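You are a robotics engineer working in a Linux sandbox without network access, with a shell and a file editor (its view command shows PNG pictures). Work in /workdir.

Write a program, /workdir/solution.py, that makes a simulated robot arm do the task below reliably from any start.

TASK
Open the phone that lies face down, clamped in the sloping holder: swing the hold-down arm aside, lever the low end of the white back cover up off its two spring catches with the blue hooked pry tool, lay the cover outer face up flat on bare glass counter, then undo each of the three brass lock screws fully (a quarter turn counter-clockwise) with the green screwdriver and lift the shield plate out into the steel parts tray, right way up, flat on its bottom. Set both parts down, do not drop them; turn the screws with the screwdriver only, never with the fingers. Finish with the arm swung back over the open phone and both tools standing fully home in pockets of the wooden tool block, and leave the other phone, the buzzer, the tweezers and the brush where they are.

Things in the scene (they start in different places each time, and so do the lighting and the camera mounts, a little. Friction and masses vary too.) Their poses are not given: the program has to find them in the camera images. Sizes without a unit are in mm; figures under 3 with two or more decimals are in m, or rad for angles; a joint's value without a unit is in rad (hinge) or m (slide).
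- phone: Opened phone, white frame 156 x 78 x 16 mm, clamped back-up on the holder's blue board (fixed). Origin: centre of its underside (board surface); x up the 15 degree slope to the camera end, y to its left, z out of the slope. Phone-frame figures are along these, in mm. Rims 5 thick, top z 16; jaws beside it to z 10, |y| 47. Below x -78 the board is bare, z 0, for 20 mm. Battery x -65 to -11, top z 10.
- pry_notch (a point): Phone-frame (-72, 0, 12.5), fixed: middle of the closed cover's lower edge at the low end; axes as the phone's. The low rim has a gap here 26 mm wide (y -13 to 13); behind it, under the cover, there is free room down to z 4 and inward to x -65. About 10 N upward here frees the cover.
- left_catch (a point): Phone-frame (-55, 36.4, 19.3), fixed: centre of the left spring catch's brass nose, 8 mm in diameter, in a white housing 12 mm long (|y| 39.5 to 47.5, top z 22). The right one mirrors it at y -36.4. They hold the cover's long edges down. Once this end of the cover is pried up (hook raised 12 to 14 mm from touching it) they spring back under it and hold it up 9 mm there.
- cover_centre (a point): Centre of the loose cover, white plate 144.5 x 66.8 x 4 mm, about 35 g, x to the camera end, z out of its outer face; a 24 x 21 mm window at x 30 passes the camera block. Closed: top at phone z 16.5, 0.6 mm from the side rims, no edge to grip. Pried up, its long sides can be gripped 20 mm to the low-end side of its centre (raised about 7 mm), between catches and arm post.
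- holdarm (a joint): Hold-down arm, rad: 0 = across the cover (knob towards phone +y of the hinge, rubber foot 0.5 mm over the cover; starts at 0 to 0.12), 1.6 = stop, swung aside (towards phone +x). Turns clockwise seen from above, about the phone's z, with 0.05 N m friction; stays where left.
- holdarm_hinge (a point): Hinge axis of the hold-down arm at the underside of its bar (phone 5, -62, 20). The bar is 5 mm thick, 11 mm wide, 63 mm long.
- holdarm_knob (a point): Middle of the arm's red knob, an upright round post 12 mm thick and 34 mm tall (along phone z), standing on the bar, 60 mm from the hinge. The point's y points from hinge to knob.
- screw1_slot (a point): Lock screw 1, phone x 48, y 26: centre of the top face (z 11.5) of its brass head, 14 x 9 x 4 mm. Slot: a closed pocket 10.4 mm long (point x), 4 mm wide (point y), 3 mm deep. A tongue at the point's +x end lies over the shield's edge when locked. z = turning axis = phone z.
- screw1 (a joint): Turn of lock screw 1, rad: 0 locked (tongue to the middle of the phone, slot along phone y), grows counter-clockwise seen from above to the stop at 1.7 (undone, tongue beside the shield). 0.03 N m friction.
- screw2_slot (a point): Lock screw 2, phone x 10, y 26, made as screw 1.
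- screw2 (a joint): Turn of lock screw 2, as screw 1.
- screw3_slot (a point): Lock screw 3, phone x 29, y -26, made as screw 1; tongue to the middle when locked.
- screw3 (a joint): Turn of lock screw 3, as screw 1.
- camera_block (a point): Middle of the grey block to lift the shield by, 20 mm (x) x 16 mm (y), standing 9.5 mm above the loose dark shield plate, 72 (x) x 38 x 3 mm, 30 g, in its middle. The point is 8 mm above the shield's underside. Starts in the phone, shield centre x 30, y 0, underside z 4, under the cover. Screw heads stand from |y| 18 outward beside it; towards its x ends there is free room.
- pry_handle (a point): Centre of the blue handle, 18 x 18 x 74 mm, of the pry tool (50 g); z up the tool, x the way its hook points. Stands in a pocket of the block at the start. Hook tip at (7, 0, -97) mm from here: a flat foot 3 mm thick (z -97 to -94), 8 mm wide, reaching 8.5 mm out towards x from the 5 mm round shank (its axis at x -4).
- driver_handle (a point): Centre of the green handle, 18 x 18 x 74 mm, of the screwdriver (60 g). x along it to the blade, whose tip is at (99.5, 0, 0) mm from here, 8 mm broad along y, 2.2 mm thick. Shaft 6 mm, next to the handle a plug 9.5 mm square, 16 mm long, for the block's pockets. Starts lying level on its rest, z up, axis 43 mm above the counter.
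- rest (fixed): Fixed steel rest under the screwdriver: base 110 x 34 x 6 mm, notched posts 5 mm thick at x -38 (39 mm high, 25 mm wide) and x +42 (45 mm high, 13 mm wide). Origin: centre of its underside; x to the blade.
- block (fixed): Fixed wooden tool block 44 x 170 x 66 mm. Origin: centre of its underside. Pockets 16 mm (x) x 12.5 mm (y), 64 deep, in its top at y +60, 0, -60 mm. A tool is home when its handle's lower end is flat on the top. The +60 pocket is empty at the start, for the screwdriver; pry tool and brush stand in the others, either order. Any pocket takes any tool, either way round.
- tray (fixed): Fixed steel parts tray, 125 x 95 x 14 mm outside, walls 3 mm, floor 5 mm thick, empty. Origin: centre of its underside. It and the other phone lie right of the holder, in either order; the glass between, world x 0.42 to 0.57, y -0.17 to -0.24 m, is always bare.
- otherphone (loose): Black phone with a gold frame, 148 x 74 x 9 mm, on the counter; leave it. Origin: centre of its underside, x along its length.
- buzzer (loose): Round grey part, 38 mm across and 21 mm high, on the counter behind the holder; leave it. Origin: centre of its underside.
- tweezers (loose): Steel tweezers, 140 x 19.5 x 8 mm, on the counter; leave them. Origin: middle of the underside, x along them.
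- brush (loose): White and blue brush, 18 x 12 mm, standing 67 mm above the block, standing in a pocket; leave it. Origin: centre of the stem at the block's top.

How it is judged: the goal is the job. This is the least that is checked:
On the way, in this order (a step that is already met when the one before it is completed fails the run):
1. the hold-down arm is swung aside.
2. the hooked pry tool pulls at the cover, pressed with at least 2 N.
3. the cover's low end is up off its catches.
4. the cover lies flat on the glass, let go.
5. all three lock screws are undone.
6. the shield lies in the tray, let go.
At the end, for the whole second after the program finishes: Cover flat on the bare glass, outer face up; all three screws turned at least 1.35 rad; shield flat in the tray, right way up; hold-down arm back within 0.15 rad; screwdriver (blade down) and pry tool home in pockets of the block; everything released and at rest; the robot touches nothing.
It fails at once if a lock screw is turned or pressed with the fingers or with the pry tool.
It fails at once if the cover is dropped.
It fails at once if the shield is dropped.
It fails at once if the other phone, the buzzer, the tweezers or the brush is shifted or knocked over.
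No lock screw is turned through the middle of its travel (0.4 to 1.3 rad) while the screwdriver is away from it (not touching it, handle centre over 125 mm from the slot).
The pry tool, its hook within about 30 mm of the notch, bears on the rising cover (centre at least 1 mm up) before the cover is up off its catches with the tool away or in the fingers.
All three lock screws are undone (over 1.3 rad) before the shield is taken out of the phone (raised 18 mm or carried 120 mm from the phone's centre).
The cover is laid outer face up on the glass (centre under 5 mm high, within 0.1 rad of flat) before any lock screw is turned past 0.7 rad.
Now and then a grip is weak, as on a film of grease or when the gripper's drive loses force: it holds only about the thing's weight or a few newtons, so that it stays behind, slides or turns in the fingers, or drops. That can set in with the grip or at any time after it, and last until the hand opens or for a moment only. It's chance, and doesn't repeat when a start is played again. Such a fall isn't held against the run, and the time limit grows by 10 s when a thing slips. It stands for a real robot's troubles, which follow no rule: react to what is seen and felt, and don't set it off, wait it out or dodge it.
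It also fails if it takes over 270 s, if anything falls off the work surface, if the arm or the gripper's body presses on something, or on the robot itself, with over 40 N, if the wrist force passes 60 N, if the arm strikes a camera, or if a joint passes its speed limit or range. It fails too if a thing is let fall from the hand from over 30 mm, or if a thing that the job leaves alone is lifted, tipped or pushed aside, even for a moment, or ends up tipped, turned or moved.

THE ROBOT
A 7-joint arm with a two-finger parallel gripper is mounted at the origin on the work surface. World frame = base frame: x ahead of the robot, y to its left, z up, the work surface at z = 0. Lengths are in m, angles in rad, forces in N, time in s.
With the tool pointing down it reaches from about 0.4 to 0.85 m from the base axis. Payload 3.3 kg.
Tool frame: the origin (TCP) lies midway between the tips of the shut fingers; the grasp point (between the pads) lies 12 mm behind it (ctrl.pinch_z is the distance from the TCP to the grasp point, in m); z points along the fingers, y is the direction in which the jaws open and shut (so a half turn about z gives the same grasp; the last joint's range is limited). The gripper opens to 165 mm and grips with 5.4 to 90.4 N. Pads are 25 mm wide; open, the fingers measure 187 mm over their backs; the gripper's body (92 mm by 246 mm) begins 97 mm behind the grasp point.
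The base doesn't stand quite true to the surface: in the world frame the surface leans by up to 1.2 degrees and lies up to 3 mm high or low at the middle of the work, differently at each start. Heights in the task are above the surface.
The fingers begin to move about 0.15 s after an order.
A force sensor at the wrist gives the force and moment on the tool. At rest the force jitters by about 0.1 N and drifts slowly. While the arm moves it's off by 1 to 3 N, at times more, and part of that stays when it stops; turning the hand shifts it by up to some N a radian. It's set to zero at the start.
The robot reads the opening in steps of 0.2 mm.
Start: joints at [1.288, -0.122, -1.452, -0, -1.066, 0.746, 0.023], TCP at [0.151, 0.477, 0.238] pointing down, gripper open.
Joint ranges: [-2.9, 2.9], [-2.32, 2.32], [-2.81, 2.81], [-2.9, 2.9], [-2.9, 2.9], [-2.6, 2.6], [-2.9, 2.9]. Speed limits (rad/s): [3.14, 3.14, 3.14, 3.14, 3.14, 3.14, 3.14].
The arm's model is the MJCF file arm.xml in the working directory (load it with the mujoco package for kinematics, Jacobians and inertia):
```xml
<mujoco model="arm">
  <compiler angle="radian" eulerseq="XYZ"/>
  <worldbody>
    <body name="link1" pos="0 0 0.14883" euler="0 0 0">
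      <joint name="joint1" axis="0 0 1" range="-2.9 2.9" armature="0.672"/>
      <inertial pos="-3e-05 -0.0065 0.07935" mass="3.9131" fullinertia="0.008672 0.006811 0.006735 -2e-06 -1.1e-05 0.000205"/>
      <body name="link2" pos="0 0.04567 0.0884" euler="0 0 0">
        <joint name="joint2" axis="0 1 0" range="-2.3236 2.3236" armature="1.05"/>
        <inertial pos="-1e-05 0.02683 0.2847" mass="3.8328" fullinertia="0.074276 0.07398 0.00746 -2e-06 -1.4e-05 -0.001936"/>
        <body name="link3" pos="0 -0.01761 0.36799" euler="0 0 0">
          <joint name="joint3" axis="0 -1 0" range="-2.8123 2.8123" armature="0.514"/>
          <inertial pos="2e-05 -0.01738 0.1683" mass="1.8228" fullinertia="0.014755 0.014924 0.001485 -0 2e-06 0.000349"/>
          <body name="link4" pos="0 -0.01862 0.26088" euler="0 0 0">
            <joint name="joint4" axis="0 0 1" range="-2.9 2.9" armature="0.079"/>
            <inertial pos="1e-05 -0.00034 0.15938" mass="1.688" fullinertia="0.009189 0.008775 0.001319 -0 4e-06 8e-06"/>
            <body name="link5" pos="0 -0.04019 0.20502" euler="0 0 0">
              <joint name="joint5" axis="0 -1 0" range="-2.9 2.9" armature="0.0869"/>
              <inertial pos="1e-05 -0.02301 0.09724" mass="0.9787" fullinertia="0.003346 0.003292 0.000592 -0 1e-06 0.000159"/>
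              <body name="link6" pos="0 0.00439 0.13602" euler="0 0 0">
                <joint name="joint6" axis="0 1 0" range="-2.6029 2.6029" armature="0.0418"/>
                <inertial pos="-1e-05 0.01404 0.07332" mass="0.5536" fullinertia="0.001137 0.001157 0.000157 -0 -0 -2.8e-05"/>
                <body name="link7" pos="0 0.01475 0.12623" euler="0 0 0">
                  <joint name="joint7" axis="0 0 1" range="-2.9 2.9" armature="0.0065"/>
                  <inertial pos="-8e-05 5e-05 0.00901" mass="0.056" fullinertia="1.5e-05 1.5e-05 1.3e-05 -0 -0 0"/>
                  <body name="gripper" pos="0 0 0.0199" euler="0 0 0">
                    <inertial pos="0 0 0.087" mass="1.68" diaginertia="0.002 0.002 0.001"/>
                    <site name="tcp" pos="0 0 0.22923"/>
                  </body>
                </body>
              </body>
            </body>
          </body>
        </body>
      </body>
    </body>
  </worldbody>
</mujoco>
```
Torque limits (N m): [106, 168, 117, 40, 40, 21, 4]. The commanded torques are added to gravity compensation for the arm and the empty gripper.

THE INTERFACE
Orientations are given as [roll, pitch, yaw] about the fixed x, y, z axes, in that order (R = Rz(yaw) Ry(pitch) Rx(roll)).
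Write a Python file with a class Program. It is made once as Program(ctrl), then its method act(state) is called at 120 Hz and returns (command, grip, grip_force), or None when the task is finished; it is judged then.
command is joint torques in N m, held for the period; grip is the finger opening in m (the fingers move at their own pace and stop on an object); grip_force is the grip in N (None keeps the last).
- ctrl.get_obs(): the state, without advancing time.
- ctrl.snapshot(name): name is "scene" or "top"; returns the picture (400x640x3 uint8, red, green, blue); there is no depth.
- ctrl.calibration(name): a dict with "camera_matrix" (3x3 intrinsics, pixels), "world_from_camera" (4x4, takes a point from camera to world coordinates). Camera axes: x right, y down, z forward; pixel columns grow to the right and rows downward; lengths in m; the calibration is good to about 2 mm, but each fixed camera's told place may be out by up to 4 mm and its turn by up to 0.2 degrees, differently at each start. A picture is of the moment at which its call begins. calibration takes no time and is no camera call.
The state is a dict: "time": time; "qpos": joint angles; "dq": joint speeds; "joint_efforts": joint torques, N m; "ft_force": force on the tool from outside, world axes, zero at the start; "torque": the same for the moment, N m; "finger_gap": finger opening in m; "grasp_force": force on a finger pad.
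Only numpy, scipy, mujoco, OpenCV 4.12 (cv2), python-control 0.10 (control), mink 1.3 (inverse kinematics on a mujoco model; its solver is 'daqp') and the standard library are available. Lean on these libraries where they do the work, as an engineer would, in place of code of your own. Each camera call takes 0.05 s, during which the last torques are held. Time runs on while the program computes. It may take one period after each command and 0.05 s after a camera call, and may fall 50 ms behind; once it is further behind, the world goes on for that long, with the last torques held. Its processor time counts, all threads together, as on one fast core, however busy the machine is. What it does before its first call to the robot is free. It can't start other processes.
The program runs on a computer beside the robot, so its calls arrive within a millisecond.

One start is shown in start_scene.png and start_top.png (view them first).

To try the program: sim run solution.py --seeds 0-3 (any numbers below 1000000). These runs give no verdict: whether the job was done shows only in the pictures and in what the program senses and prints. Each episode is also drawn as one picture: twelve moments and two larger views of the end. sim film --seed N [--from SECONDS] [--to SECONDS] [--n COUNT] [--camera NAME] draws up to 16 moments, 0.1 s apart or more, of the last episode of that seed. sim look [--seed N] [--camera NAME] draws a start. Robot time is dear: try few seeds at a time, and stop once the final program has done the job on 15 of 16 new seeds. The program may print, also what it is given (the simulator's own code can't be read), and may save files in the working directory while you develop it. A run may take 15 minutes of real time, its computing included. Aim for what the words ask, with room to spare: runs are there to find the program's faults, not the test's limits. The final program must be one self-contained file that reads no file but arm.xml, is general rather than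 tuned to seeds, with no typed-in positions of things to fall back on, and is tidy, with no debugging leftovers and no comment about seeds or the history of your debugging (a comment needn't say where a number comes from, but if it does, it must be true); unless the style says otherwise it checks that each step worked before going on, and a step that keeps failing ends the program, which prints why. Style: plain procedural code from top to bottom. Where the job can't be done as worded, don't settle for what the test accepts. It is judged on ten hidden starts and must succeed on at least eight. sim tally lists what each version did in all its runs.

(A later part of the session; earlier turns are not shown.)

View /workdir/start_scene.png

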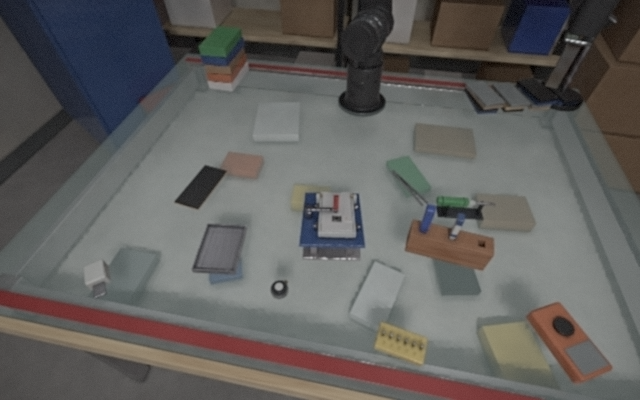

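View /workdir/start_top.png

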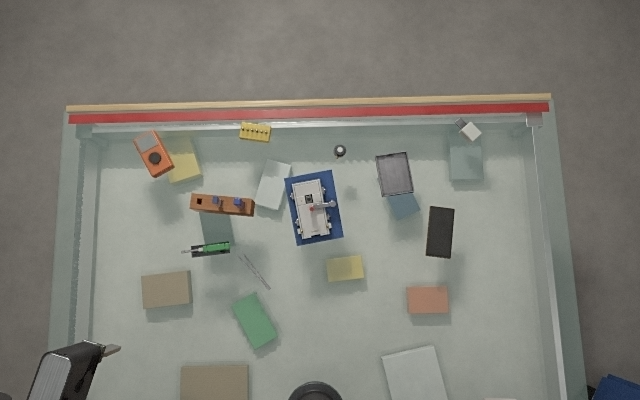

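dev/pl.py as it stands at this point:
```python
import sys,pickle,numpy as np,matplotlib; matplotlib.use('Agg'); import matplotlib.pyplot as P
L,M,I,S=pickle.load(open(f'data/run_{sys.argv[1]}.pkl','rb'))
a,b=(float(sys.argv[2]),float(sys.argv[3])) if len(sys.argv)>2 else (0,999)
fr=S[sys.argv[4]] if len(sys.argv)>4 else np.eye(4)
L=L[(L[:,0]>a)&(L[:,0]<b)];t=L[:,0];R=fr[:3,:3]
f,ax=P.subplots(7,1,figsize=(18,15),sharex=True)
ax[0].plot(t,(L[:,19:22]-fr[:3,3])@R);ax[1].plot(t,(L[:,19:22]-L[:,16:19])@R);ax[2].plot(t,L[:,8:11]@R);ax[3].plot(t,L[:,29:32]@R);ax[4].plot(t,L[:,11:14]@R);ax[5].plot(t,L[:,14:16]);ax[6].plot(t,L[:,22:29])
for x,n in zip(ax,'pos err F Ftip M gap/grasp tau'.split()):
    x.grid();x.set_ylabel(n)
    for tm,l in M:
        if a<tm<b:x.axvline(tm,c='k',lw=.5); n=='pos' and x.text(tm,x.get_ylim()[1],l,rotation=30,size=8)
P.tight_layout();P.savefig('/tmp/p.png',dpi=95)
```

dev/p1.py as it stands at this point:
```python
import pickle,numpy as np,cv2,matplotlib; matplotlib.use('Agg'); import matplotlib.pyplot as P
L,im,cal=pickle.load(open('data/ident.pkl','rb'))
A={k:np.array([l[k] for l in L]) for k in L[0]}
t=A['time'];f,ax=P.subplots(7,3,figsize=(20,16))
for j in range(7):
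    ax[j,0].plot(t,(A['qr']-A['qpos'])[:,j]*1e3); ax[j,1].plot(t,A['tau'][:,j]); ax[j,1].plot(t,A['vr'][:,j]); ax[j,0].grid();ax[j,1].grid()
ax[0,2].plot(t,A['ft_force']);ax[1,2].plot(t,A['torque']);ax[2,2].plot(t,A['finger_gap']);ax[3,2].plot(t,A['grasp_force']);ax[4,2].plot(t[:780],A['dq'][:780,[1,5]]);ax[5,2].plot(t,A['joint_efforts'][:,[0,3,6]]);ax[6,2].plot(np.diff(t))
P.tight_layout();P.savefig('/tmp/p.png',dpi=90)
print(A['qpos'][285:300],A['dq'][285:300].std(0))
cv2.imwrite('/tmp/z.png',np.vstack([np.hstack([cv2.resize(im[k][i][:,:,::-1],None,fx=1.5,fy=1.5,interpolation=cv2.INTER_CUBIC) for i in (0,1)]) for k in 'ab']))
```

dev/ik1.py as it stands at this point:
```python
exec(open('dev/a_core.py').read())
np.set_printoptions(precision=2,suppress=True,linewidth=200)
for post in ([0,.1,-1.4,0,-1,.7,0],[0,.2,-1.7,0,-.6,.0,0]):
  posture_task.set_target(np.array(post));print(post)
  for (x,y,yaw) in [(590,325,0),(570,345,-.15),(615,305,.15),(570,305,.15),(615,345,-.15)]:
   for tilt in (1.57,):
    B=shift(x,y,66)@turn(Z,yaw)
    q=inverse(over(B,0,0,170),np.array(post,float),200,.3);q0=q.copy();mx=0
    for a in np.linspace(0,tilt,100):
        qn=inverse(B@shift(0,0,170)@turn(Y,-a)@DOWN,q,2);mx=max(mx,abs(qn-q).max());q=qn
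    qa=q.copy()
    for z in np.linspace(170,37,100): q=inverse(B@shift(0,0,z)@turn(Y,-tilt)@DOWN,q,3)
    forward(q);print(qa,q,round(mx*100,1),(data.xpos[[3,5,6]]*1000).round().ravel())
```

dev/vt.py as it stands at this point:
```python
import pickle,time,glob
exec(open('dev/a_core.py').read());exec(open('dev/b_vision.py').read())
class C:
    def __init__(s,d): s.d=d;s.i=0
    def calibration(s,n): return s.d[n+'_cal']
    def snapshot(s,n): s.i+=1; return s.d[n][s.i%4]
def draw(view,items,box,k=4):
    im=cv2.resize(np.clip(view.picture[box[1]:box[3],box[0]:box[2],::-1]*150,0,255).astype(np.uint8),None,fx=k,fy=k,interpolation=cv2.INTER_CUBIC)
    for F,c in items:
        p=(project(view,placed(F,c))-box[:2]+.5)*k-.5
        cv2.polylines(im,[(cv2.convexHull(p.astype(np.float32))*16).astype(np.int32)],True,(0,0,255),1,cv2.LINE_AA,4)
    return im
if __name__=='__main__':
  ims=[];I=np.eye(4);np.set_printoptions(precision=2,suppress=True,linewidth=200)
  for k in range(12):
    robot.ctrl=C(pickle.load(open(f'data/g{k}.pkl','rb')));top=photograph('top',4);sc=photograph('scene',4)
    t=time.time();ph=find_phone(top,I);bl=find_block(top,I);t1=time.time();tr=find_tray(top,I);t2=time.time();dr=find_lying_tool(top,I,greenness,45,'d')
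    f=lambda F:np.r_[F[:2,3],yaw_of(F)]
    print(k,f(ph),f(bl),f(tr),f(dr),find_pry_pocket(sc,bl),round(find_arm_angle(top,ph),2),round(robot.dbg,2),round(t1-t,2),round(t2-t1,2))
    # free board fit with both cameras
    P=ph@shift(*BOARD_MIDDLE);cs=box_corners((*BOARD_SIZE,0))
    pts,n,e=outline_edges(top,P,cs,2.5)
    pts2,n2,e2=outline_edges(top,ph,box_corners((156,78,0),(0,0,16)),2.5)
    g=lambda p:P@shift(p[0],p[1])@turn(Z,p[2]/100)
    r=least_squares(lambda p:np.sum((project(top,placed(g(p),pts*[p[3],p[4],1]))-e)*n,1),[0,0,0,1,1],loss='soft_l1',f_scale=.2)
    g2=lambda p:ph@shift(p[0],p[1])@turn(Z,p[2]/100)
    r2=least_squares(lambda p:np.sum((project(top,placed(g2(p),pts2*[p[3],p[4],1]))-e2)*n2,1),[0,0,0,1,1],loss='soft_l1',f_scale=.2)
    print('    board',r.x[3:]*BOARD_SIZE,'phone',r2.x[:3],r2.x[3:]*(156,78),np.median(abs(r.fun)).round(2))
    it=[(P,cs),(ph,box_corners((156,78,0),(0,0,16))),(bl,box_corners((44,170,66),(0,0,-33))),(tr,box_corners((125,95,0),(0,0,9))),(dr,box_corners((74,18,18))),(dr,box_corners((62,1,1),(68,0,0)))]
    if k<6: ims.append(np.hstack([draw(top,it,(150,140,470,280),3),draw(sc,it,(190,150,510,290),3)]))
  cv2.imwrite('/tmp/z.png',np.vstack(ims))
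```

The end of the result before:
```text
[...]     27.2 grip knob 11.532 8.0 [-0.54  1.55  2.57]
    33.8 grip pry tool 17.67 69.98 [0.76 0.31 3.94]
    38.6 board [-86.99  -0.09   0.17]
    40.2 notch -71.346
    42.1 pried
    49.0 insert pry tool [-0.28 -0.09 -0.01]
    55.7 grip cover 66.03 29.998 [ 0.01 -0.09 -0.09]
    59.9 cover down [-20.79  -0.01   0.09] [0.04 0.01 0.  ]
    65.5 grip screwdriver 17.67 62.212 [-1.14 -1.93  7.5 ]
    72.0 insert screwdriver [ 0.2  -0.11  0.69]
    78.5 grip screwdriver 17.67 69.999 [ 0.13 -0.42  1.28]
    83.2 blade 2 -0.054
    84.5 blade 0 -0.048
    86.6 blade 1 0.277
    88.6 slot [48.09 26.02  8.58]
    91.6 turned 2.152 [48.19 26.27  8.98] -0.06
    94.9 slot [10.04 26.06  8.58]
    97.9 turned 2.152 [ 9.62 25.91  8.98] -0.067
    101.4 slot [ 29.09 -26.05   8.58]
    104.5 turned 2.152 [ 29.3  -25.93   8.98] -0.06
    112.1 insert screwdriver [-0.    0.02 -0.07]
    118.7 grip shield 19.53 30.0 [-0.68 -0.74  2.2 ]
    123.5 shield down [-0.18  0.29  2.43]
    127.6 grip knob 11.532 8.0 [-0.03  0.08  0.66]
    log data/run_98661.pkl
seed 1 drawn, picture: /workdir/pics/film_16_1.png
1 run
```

```bash
cd /workdir; cat > dev/im.py <<'E'
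import sys,pickle,numpy as np,cv2
L,M,I,S=pickle.load(open(f'data/run_{sys.argv[1]}.pkl','rb'))
sel=[i for i in I if len(sys.argv)<3 or float(sys.argv[2])<=i[1]<=float(sys.argv[3])]
out=[]
for n,t,v,h in sel[-10:]:
    b=(170,140,470,290) if n=='top' else (170,140,520,315)
    im=cv2.resize(np.clip(v.picture[b[1]:b[3],b[0]:b[2],::-1]*150,0,255).astype(np.uint8),(960,480),interpolation=cv2.INTER_CUBIC)
    cv2.putText(im,f'{n} {t:.1f}',(5,20),0,.7,(0,0,255),2);out.append(im)
if len(out)%2: out.append(out[0]*0)
cv2.imwrite('/tmp/z.png',np.vstack([np.hstack(out[i:i+2]) for i in range(0,len(out),2)]))
E
python dev/im.py 98661 30 200; python dev/pl.py 98661 86 106 phone; cp /tmp/p.png /tmp/p1.png;  python dev/pl.py 98661 24 50 phone
```

View /tmp/z.png

View /tmp/p1.png

View /tmp/p.png

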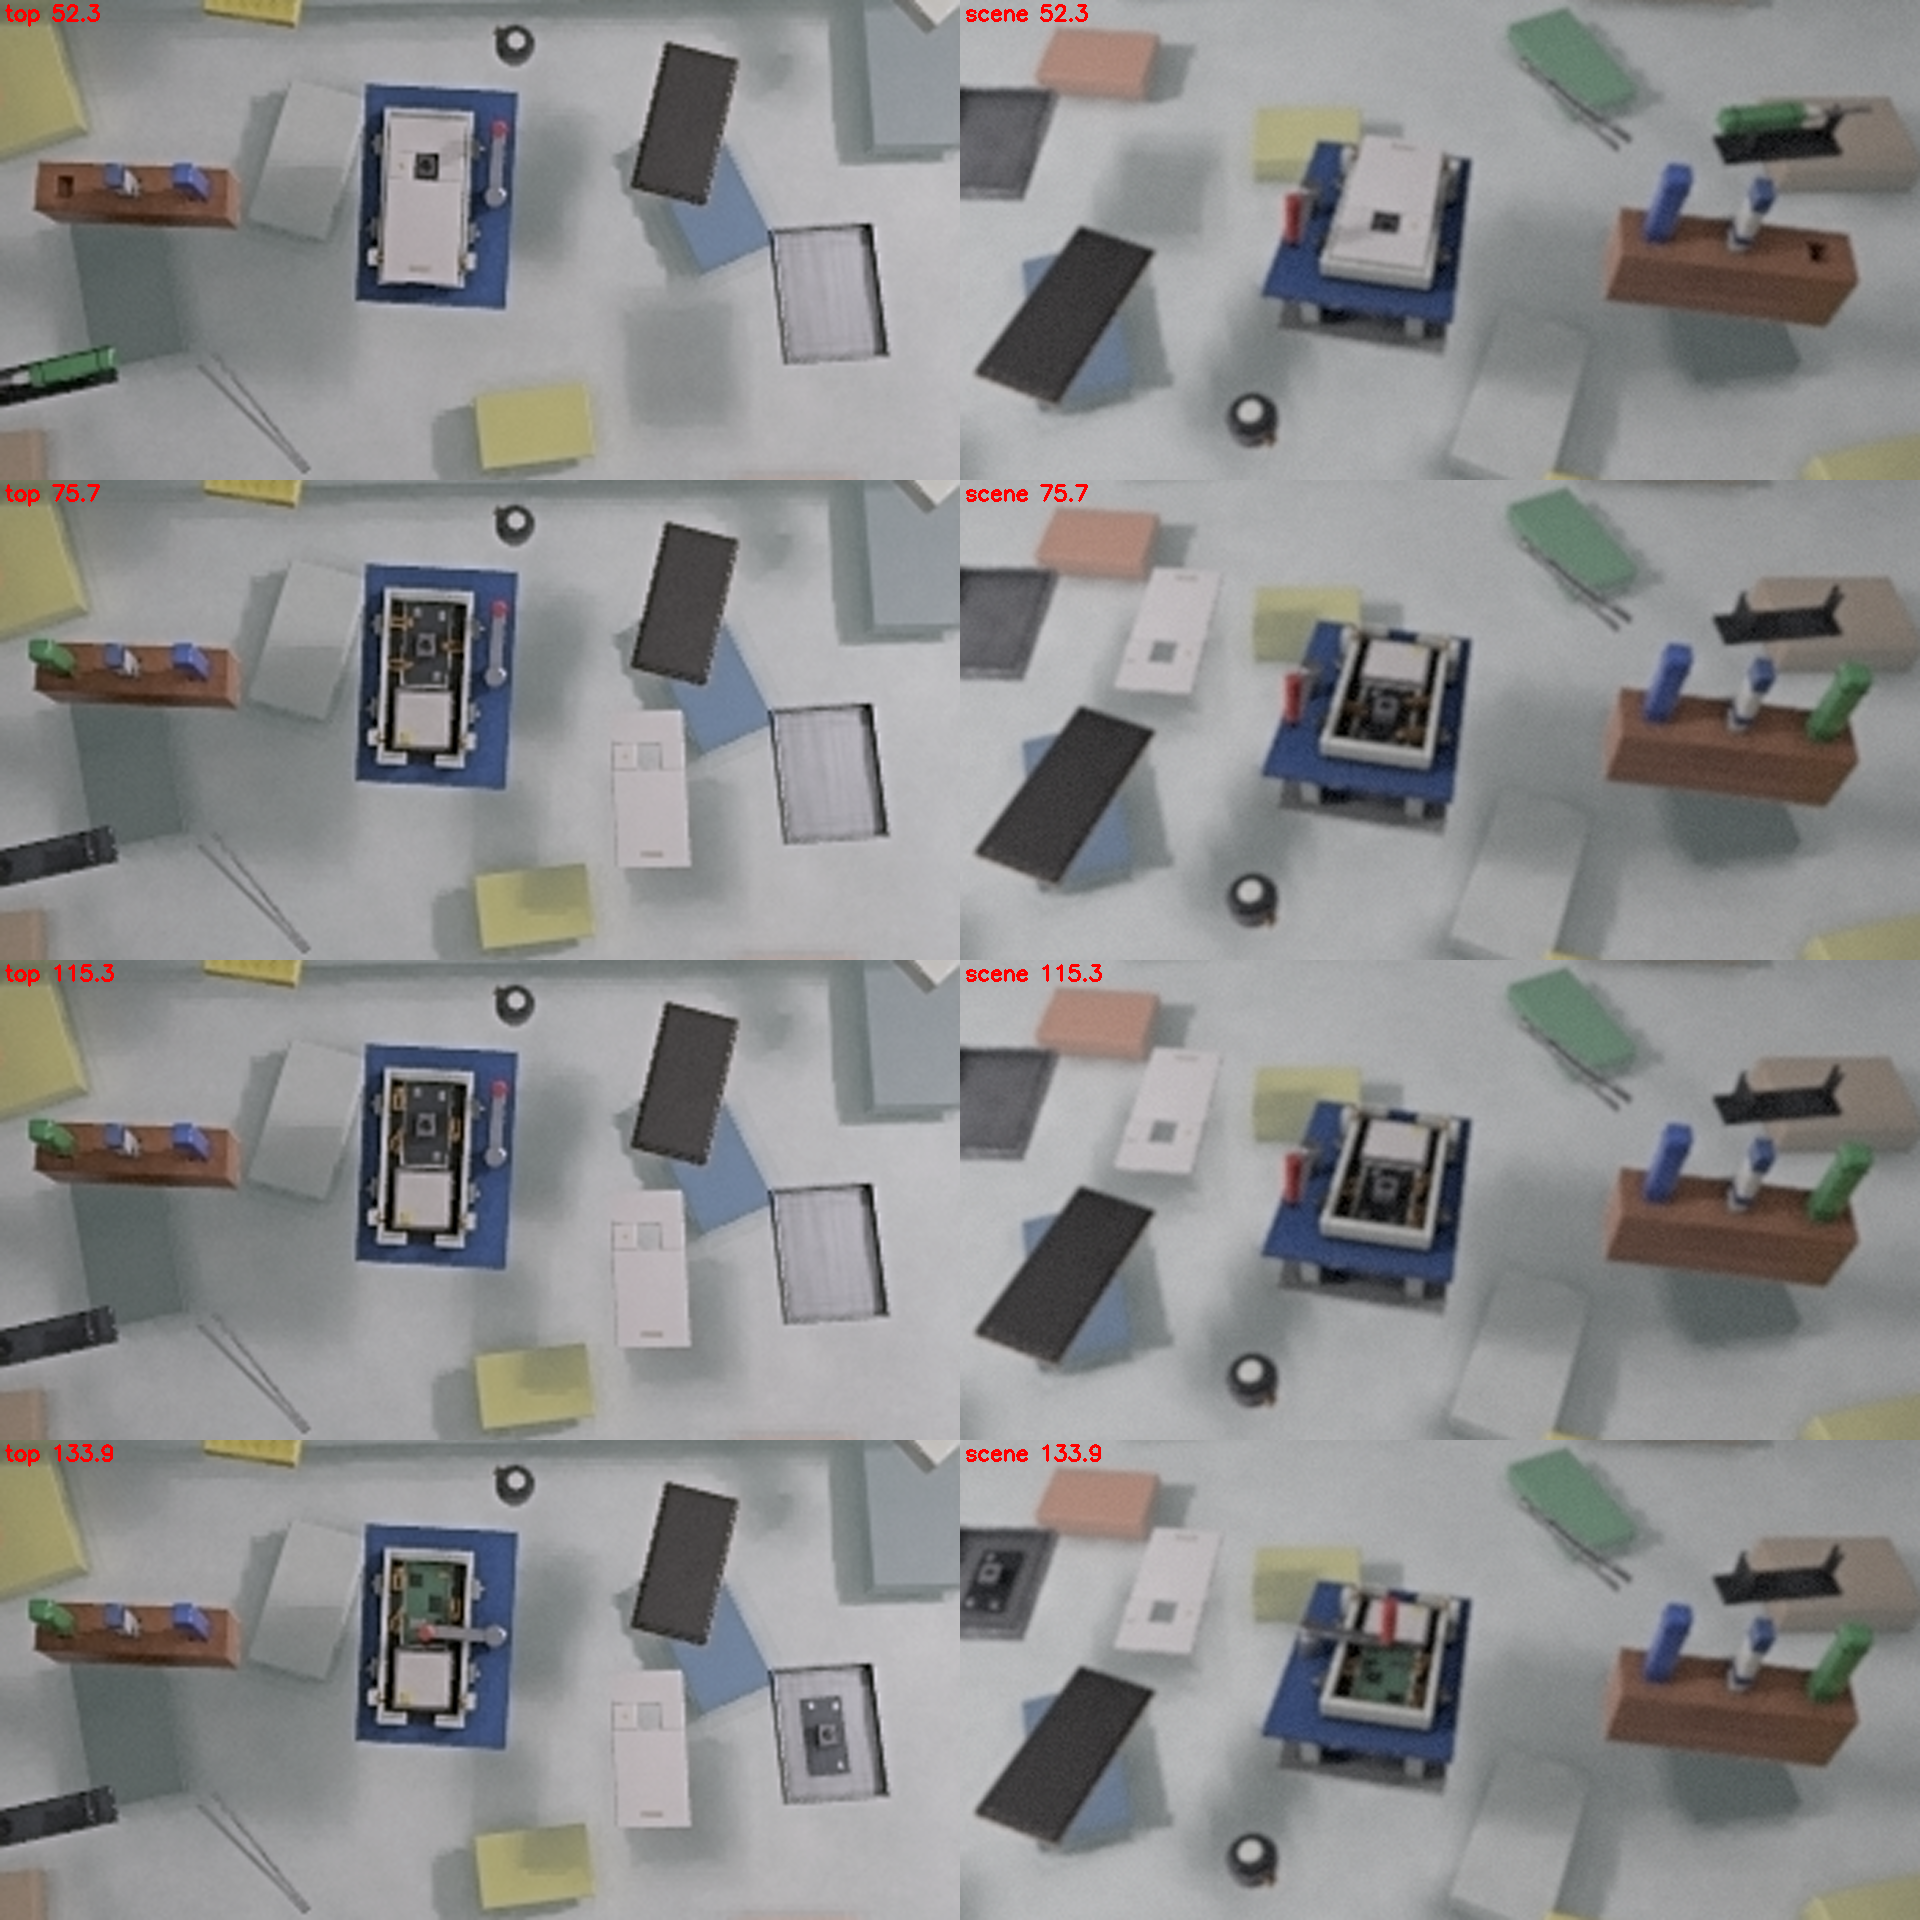

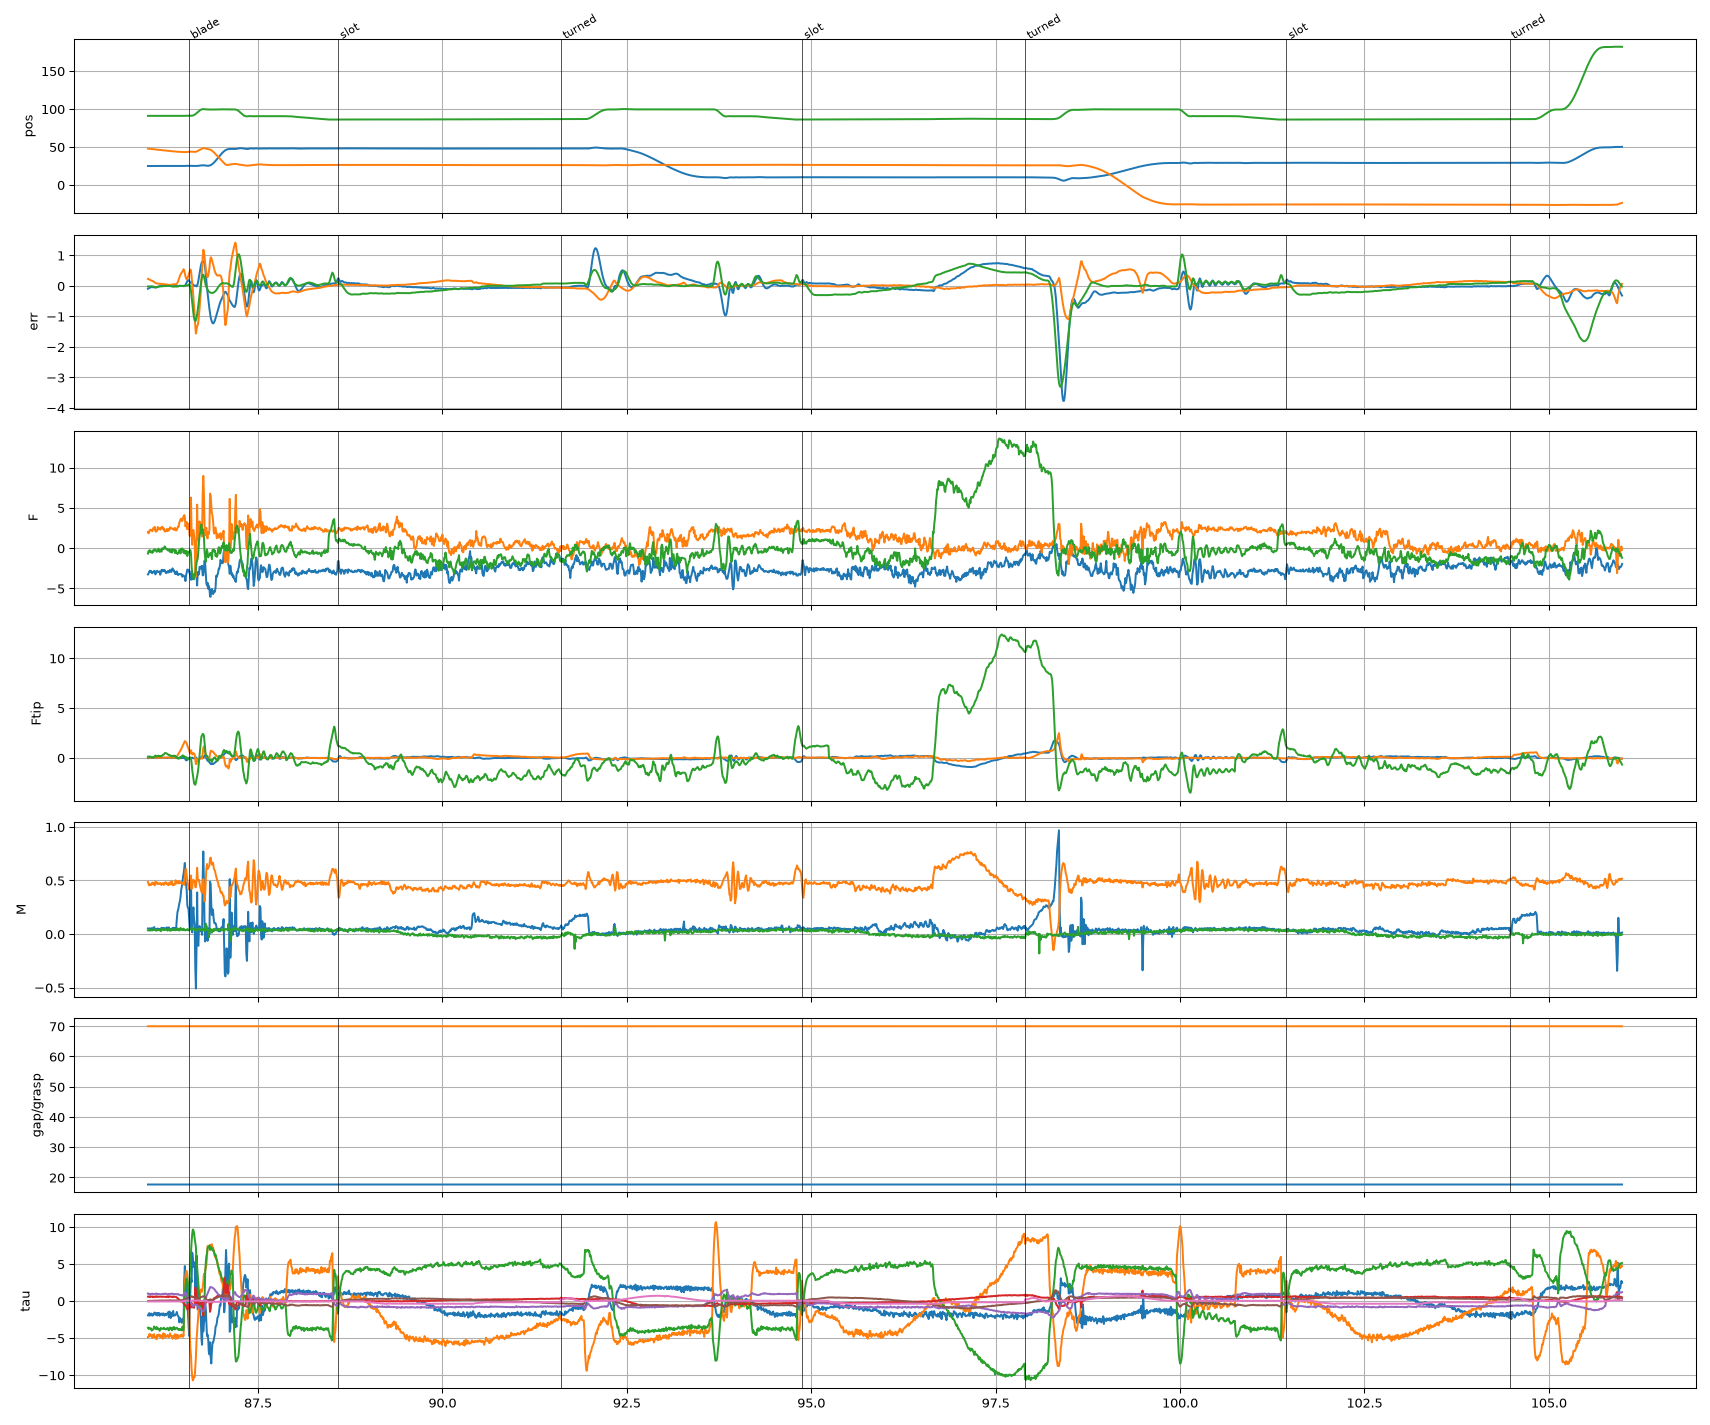

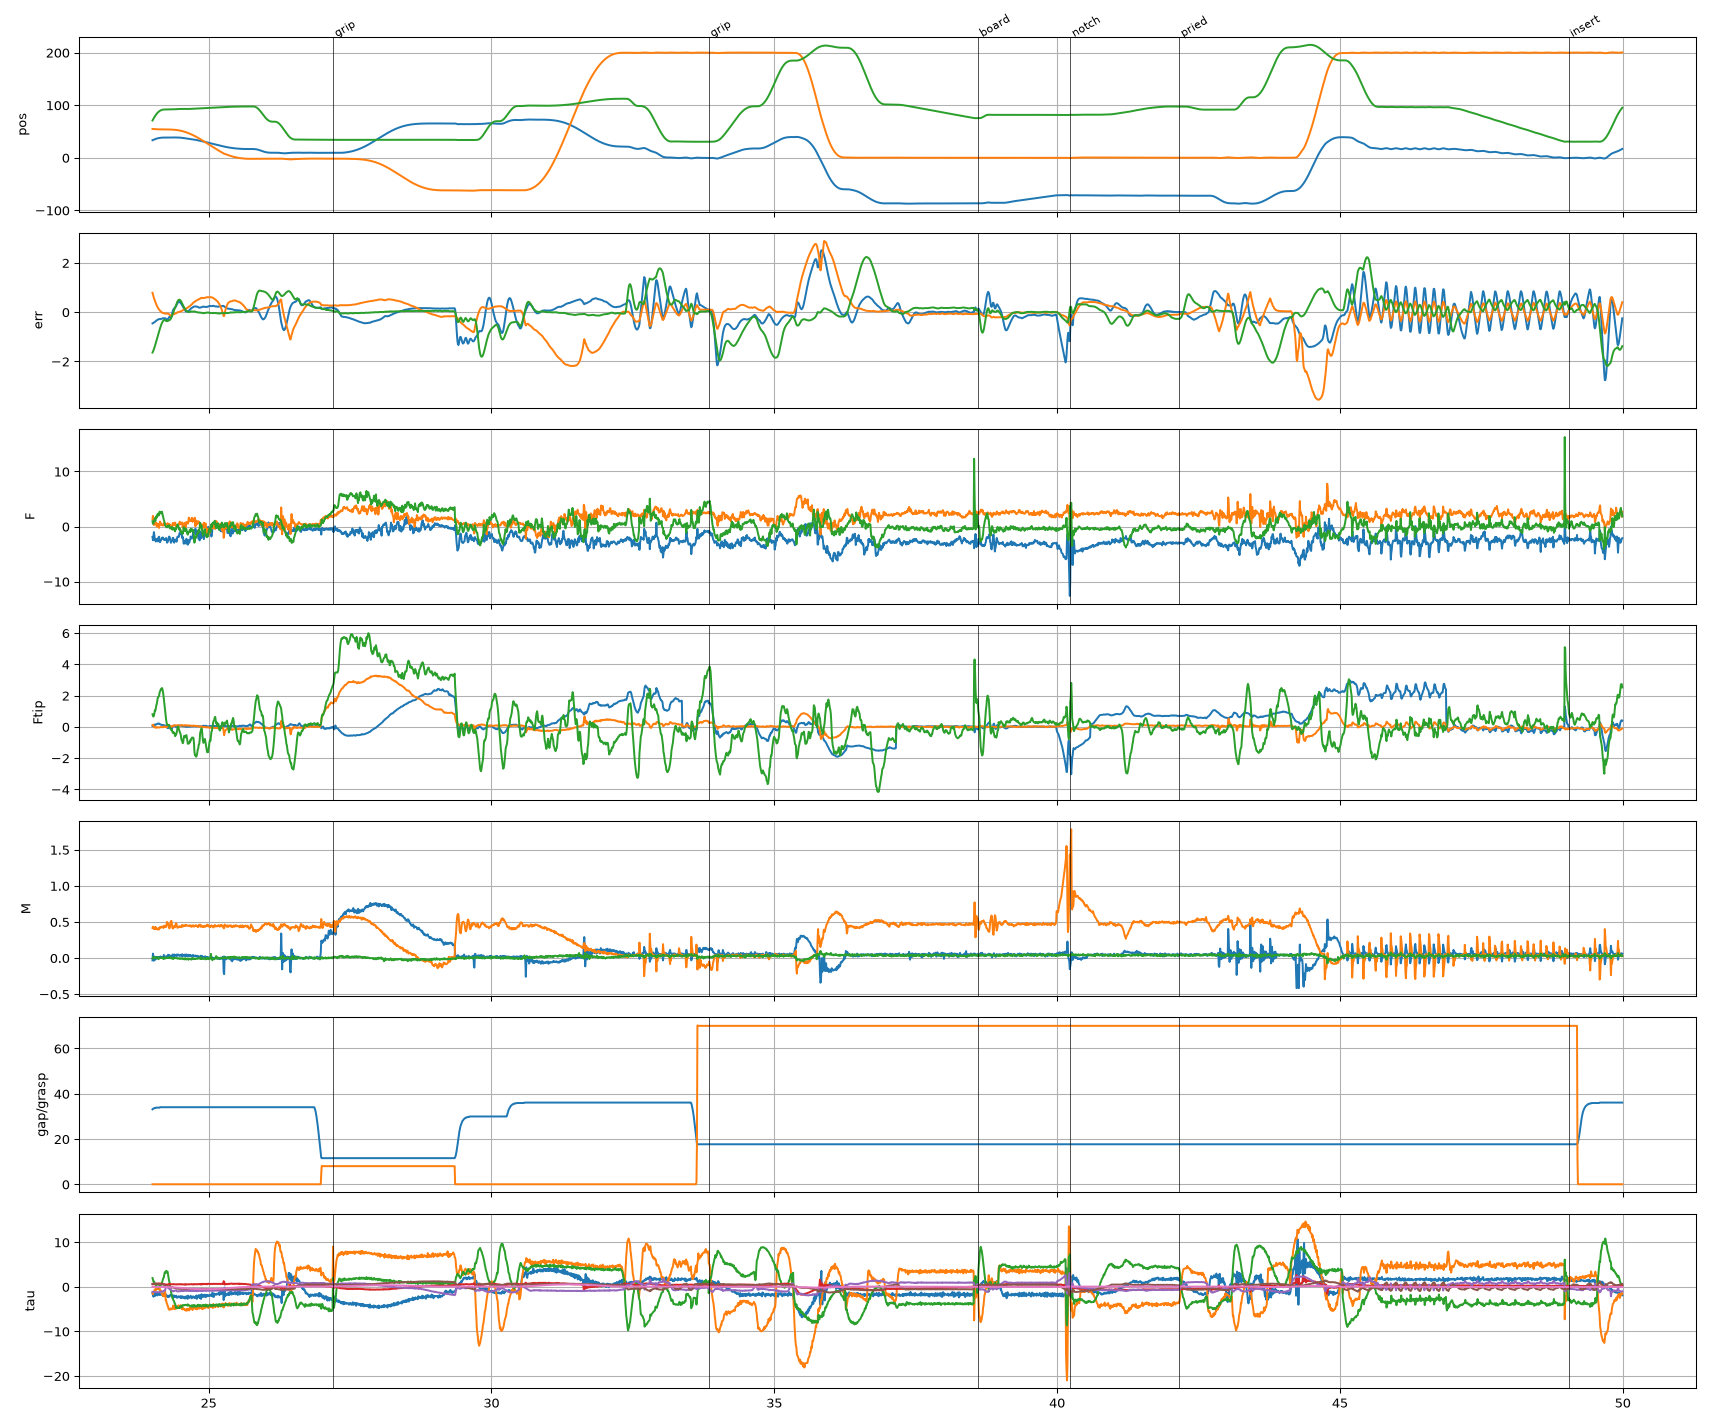

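```bash
cd /workdir; python - <<'E'
import pickle,sys,numpy as np,matplotlib; matplotlib.use('Agg'); import matplotlib.pyplot as P
exec(open('dev/a_core.py').read());exec(open('dev/b_vision.py').read())
L,M,I,S=pickle.load(open('data/run_98661.pkl','rb'));ph=S['phone'];R=ph[:3,:3]
f,ax=P.subplots(3,4,figsize=(20,13))
for c,(a,b) in enumerate([(88.9,92.2),(95.2,98.5),(101.7,105)]):
    s=L[(L[:,0]>a)&(L[:,0]<b)];ang=s[0,7]-s[:,7]
    ax[0,c].plot(ang,s[:,11:14]@R[:,2],'.-');ax[0,c].plot(ang,-s[:,28]+.0,'.-');ax[1,c].plot(ang,s[:,29:32]@R)
s=L[(L[:,0]>40.5)&(L[:,0]<42.8)];ax[0,3].plot((s[:,19:22]-ph[:3,3])@R[:,2]-75.2+3,(s[:,8:11]-s[0,8:11])@R,'.-')
s=L[(L[:,0]>122.3)&(L[:,0]<124)];ax[1,3].plot(s[:,21]-S['tray'][2,3],s[:,8:11]-s[0,8:11],'.-')
for a in ax.ravel():a.grid()
for c,i in enumerate([i for i in I if i[0]=='top'][2:5]):
    ax[2,c].imshow(np.clip(plan_view(i[2],ph@shift(z=11),np.arange(80,-20,-.25),np.arange(50,-50,-.25)),0,1))
P.tight_layout();P.savefig('/tmp/p.png',dpi=90)
E
```

View /tmp/p.png

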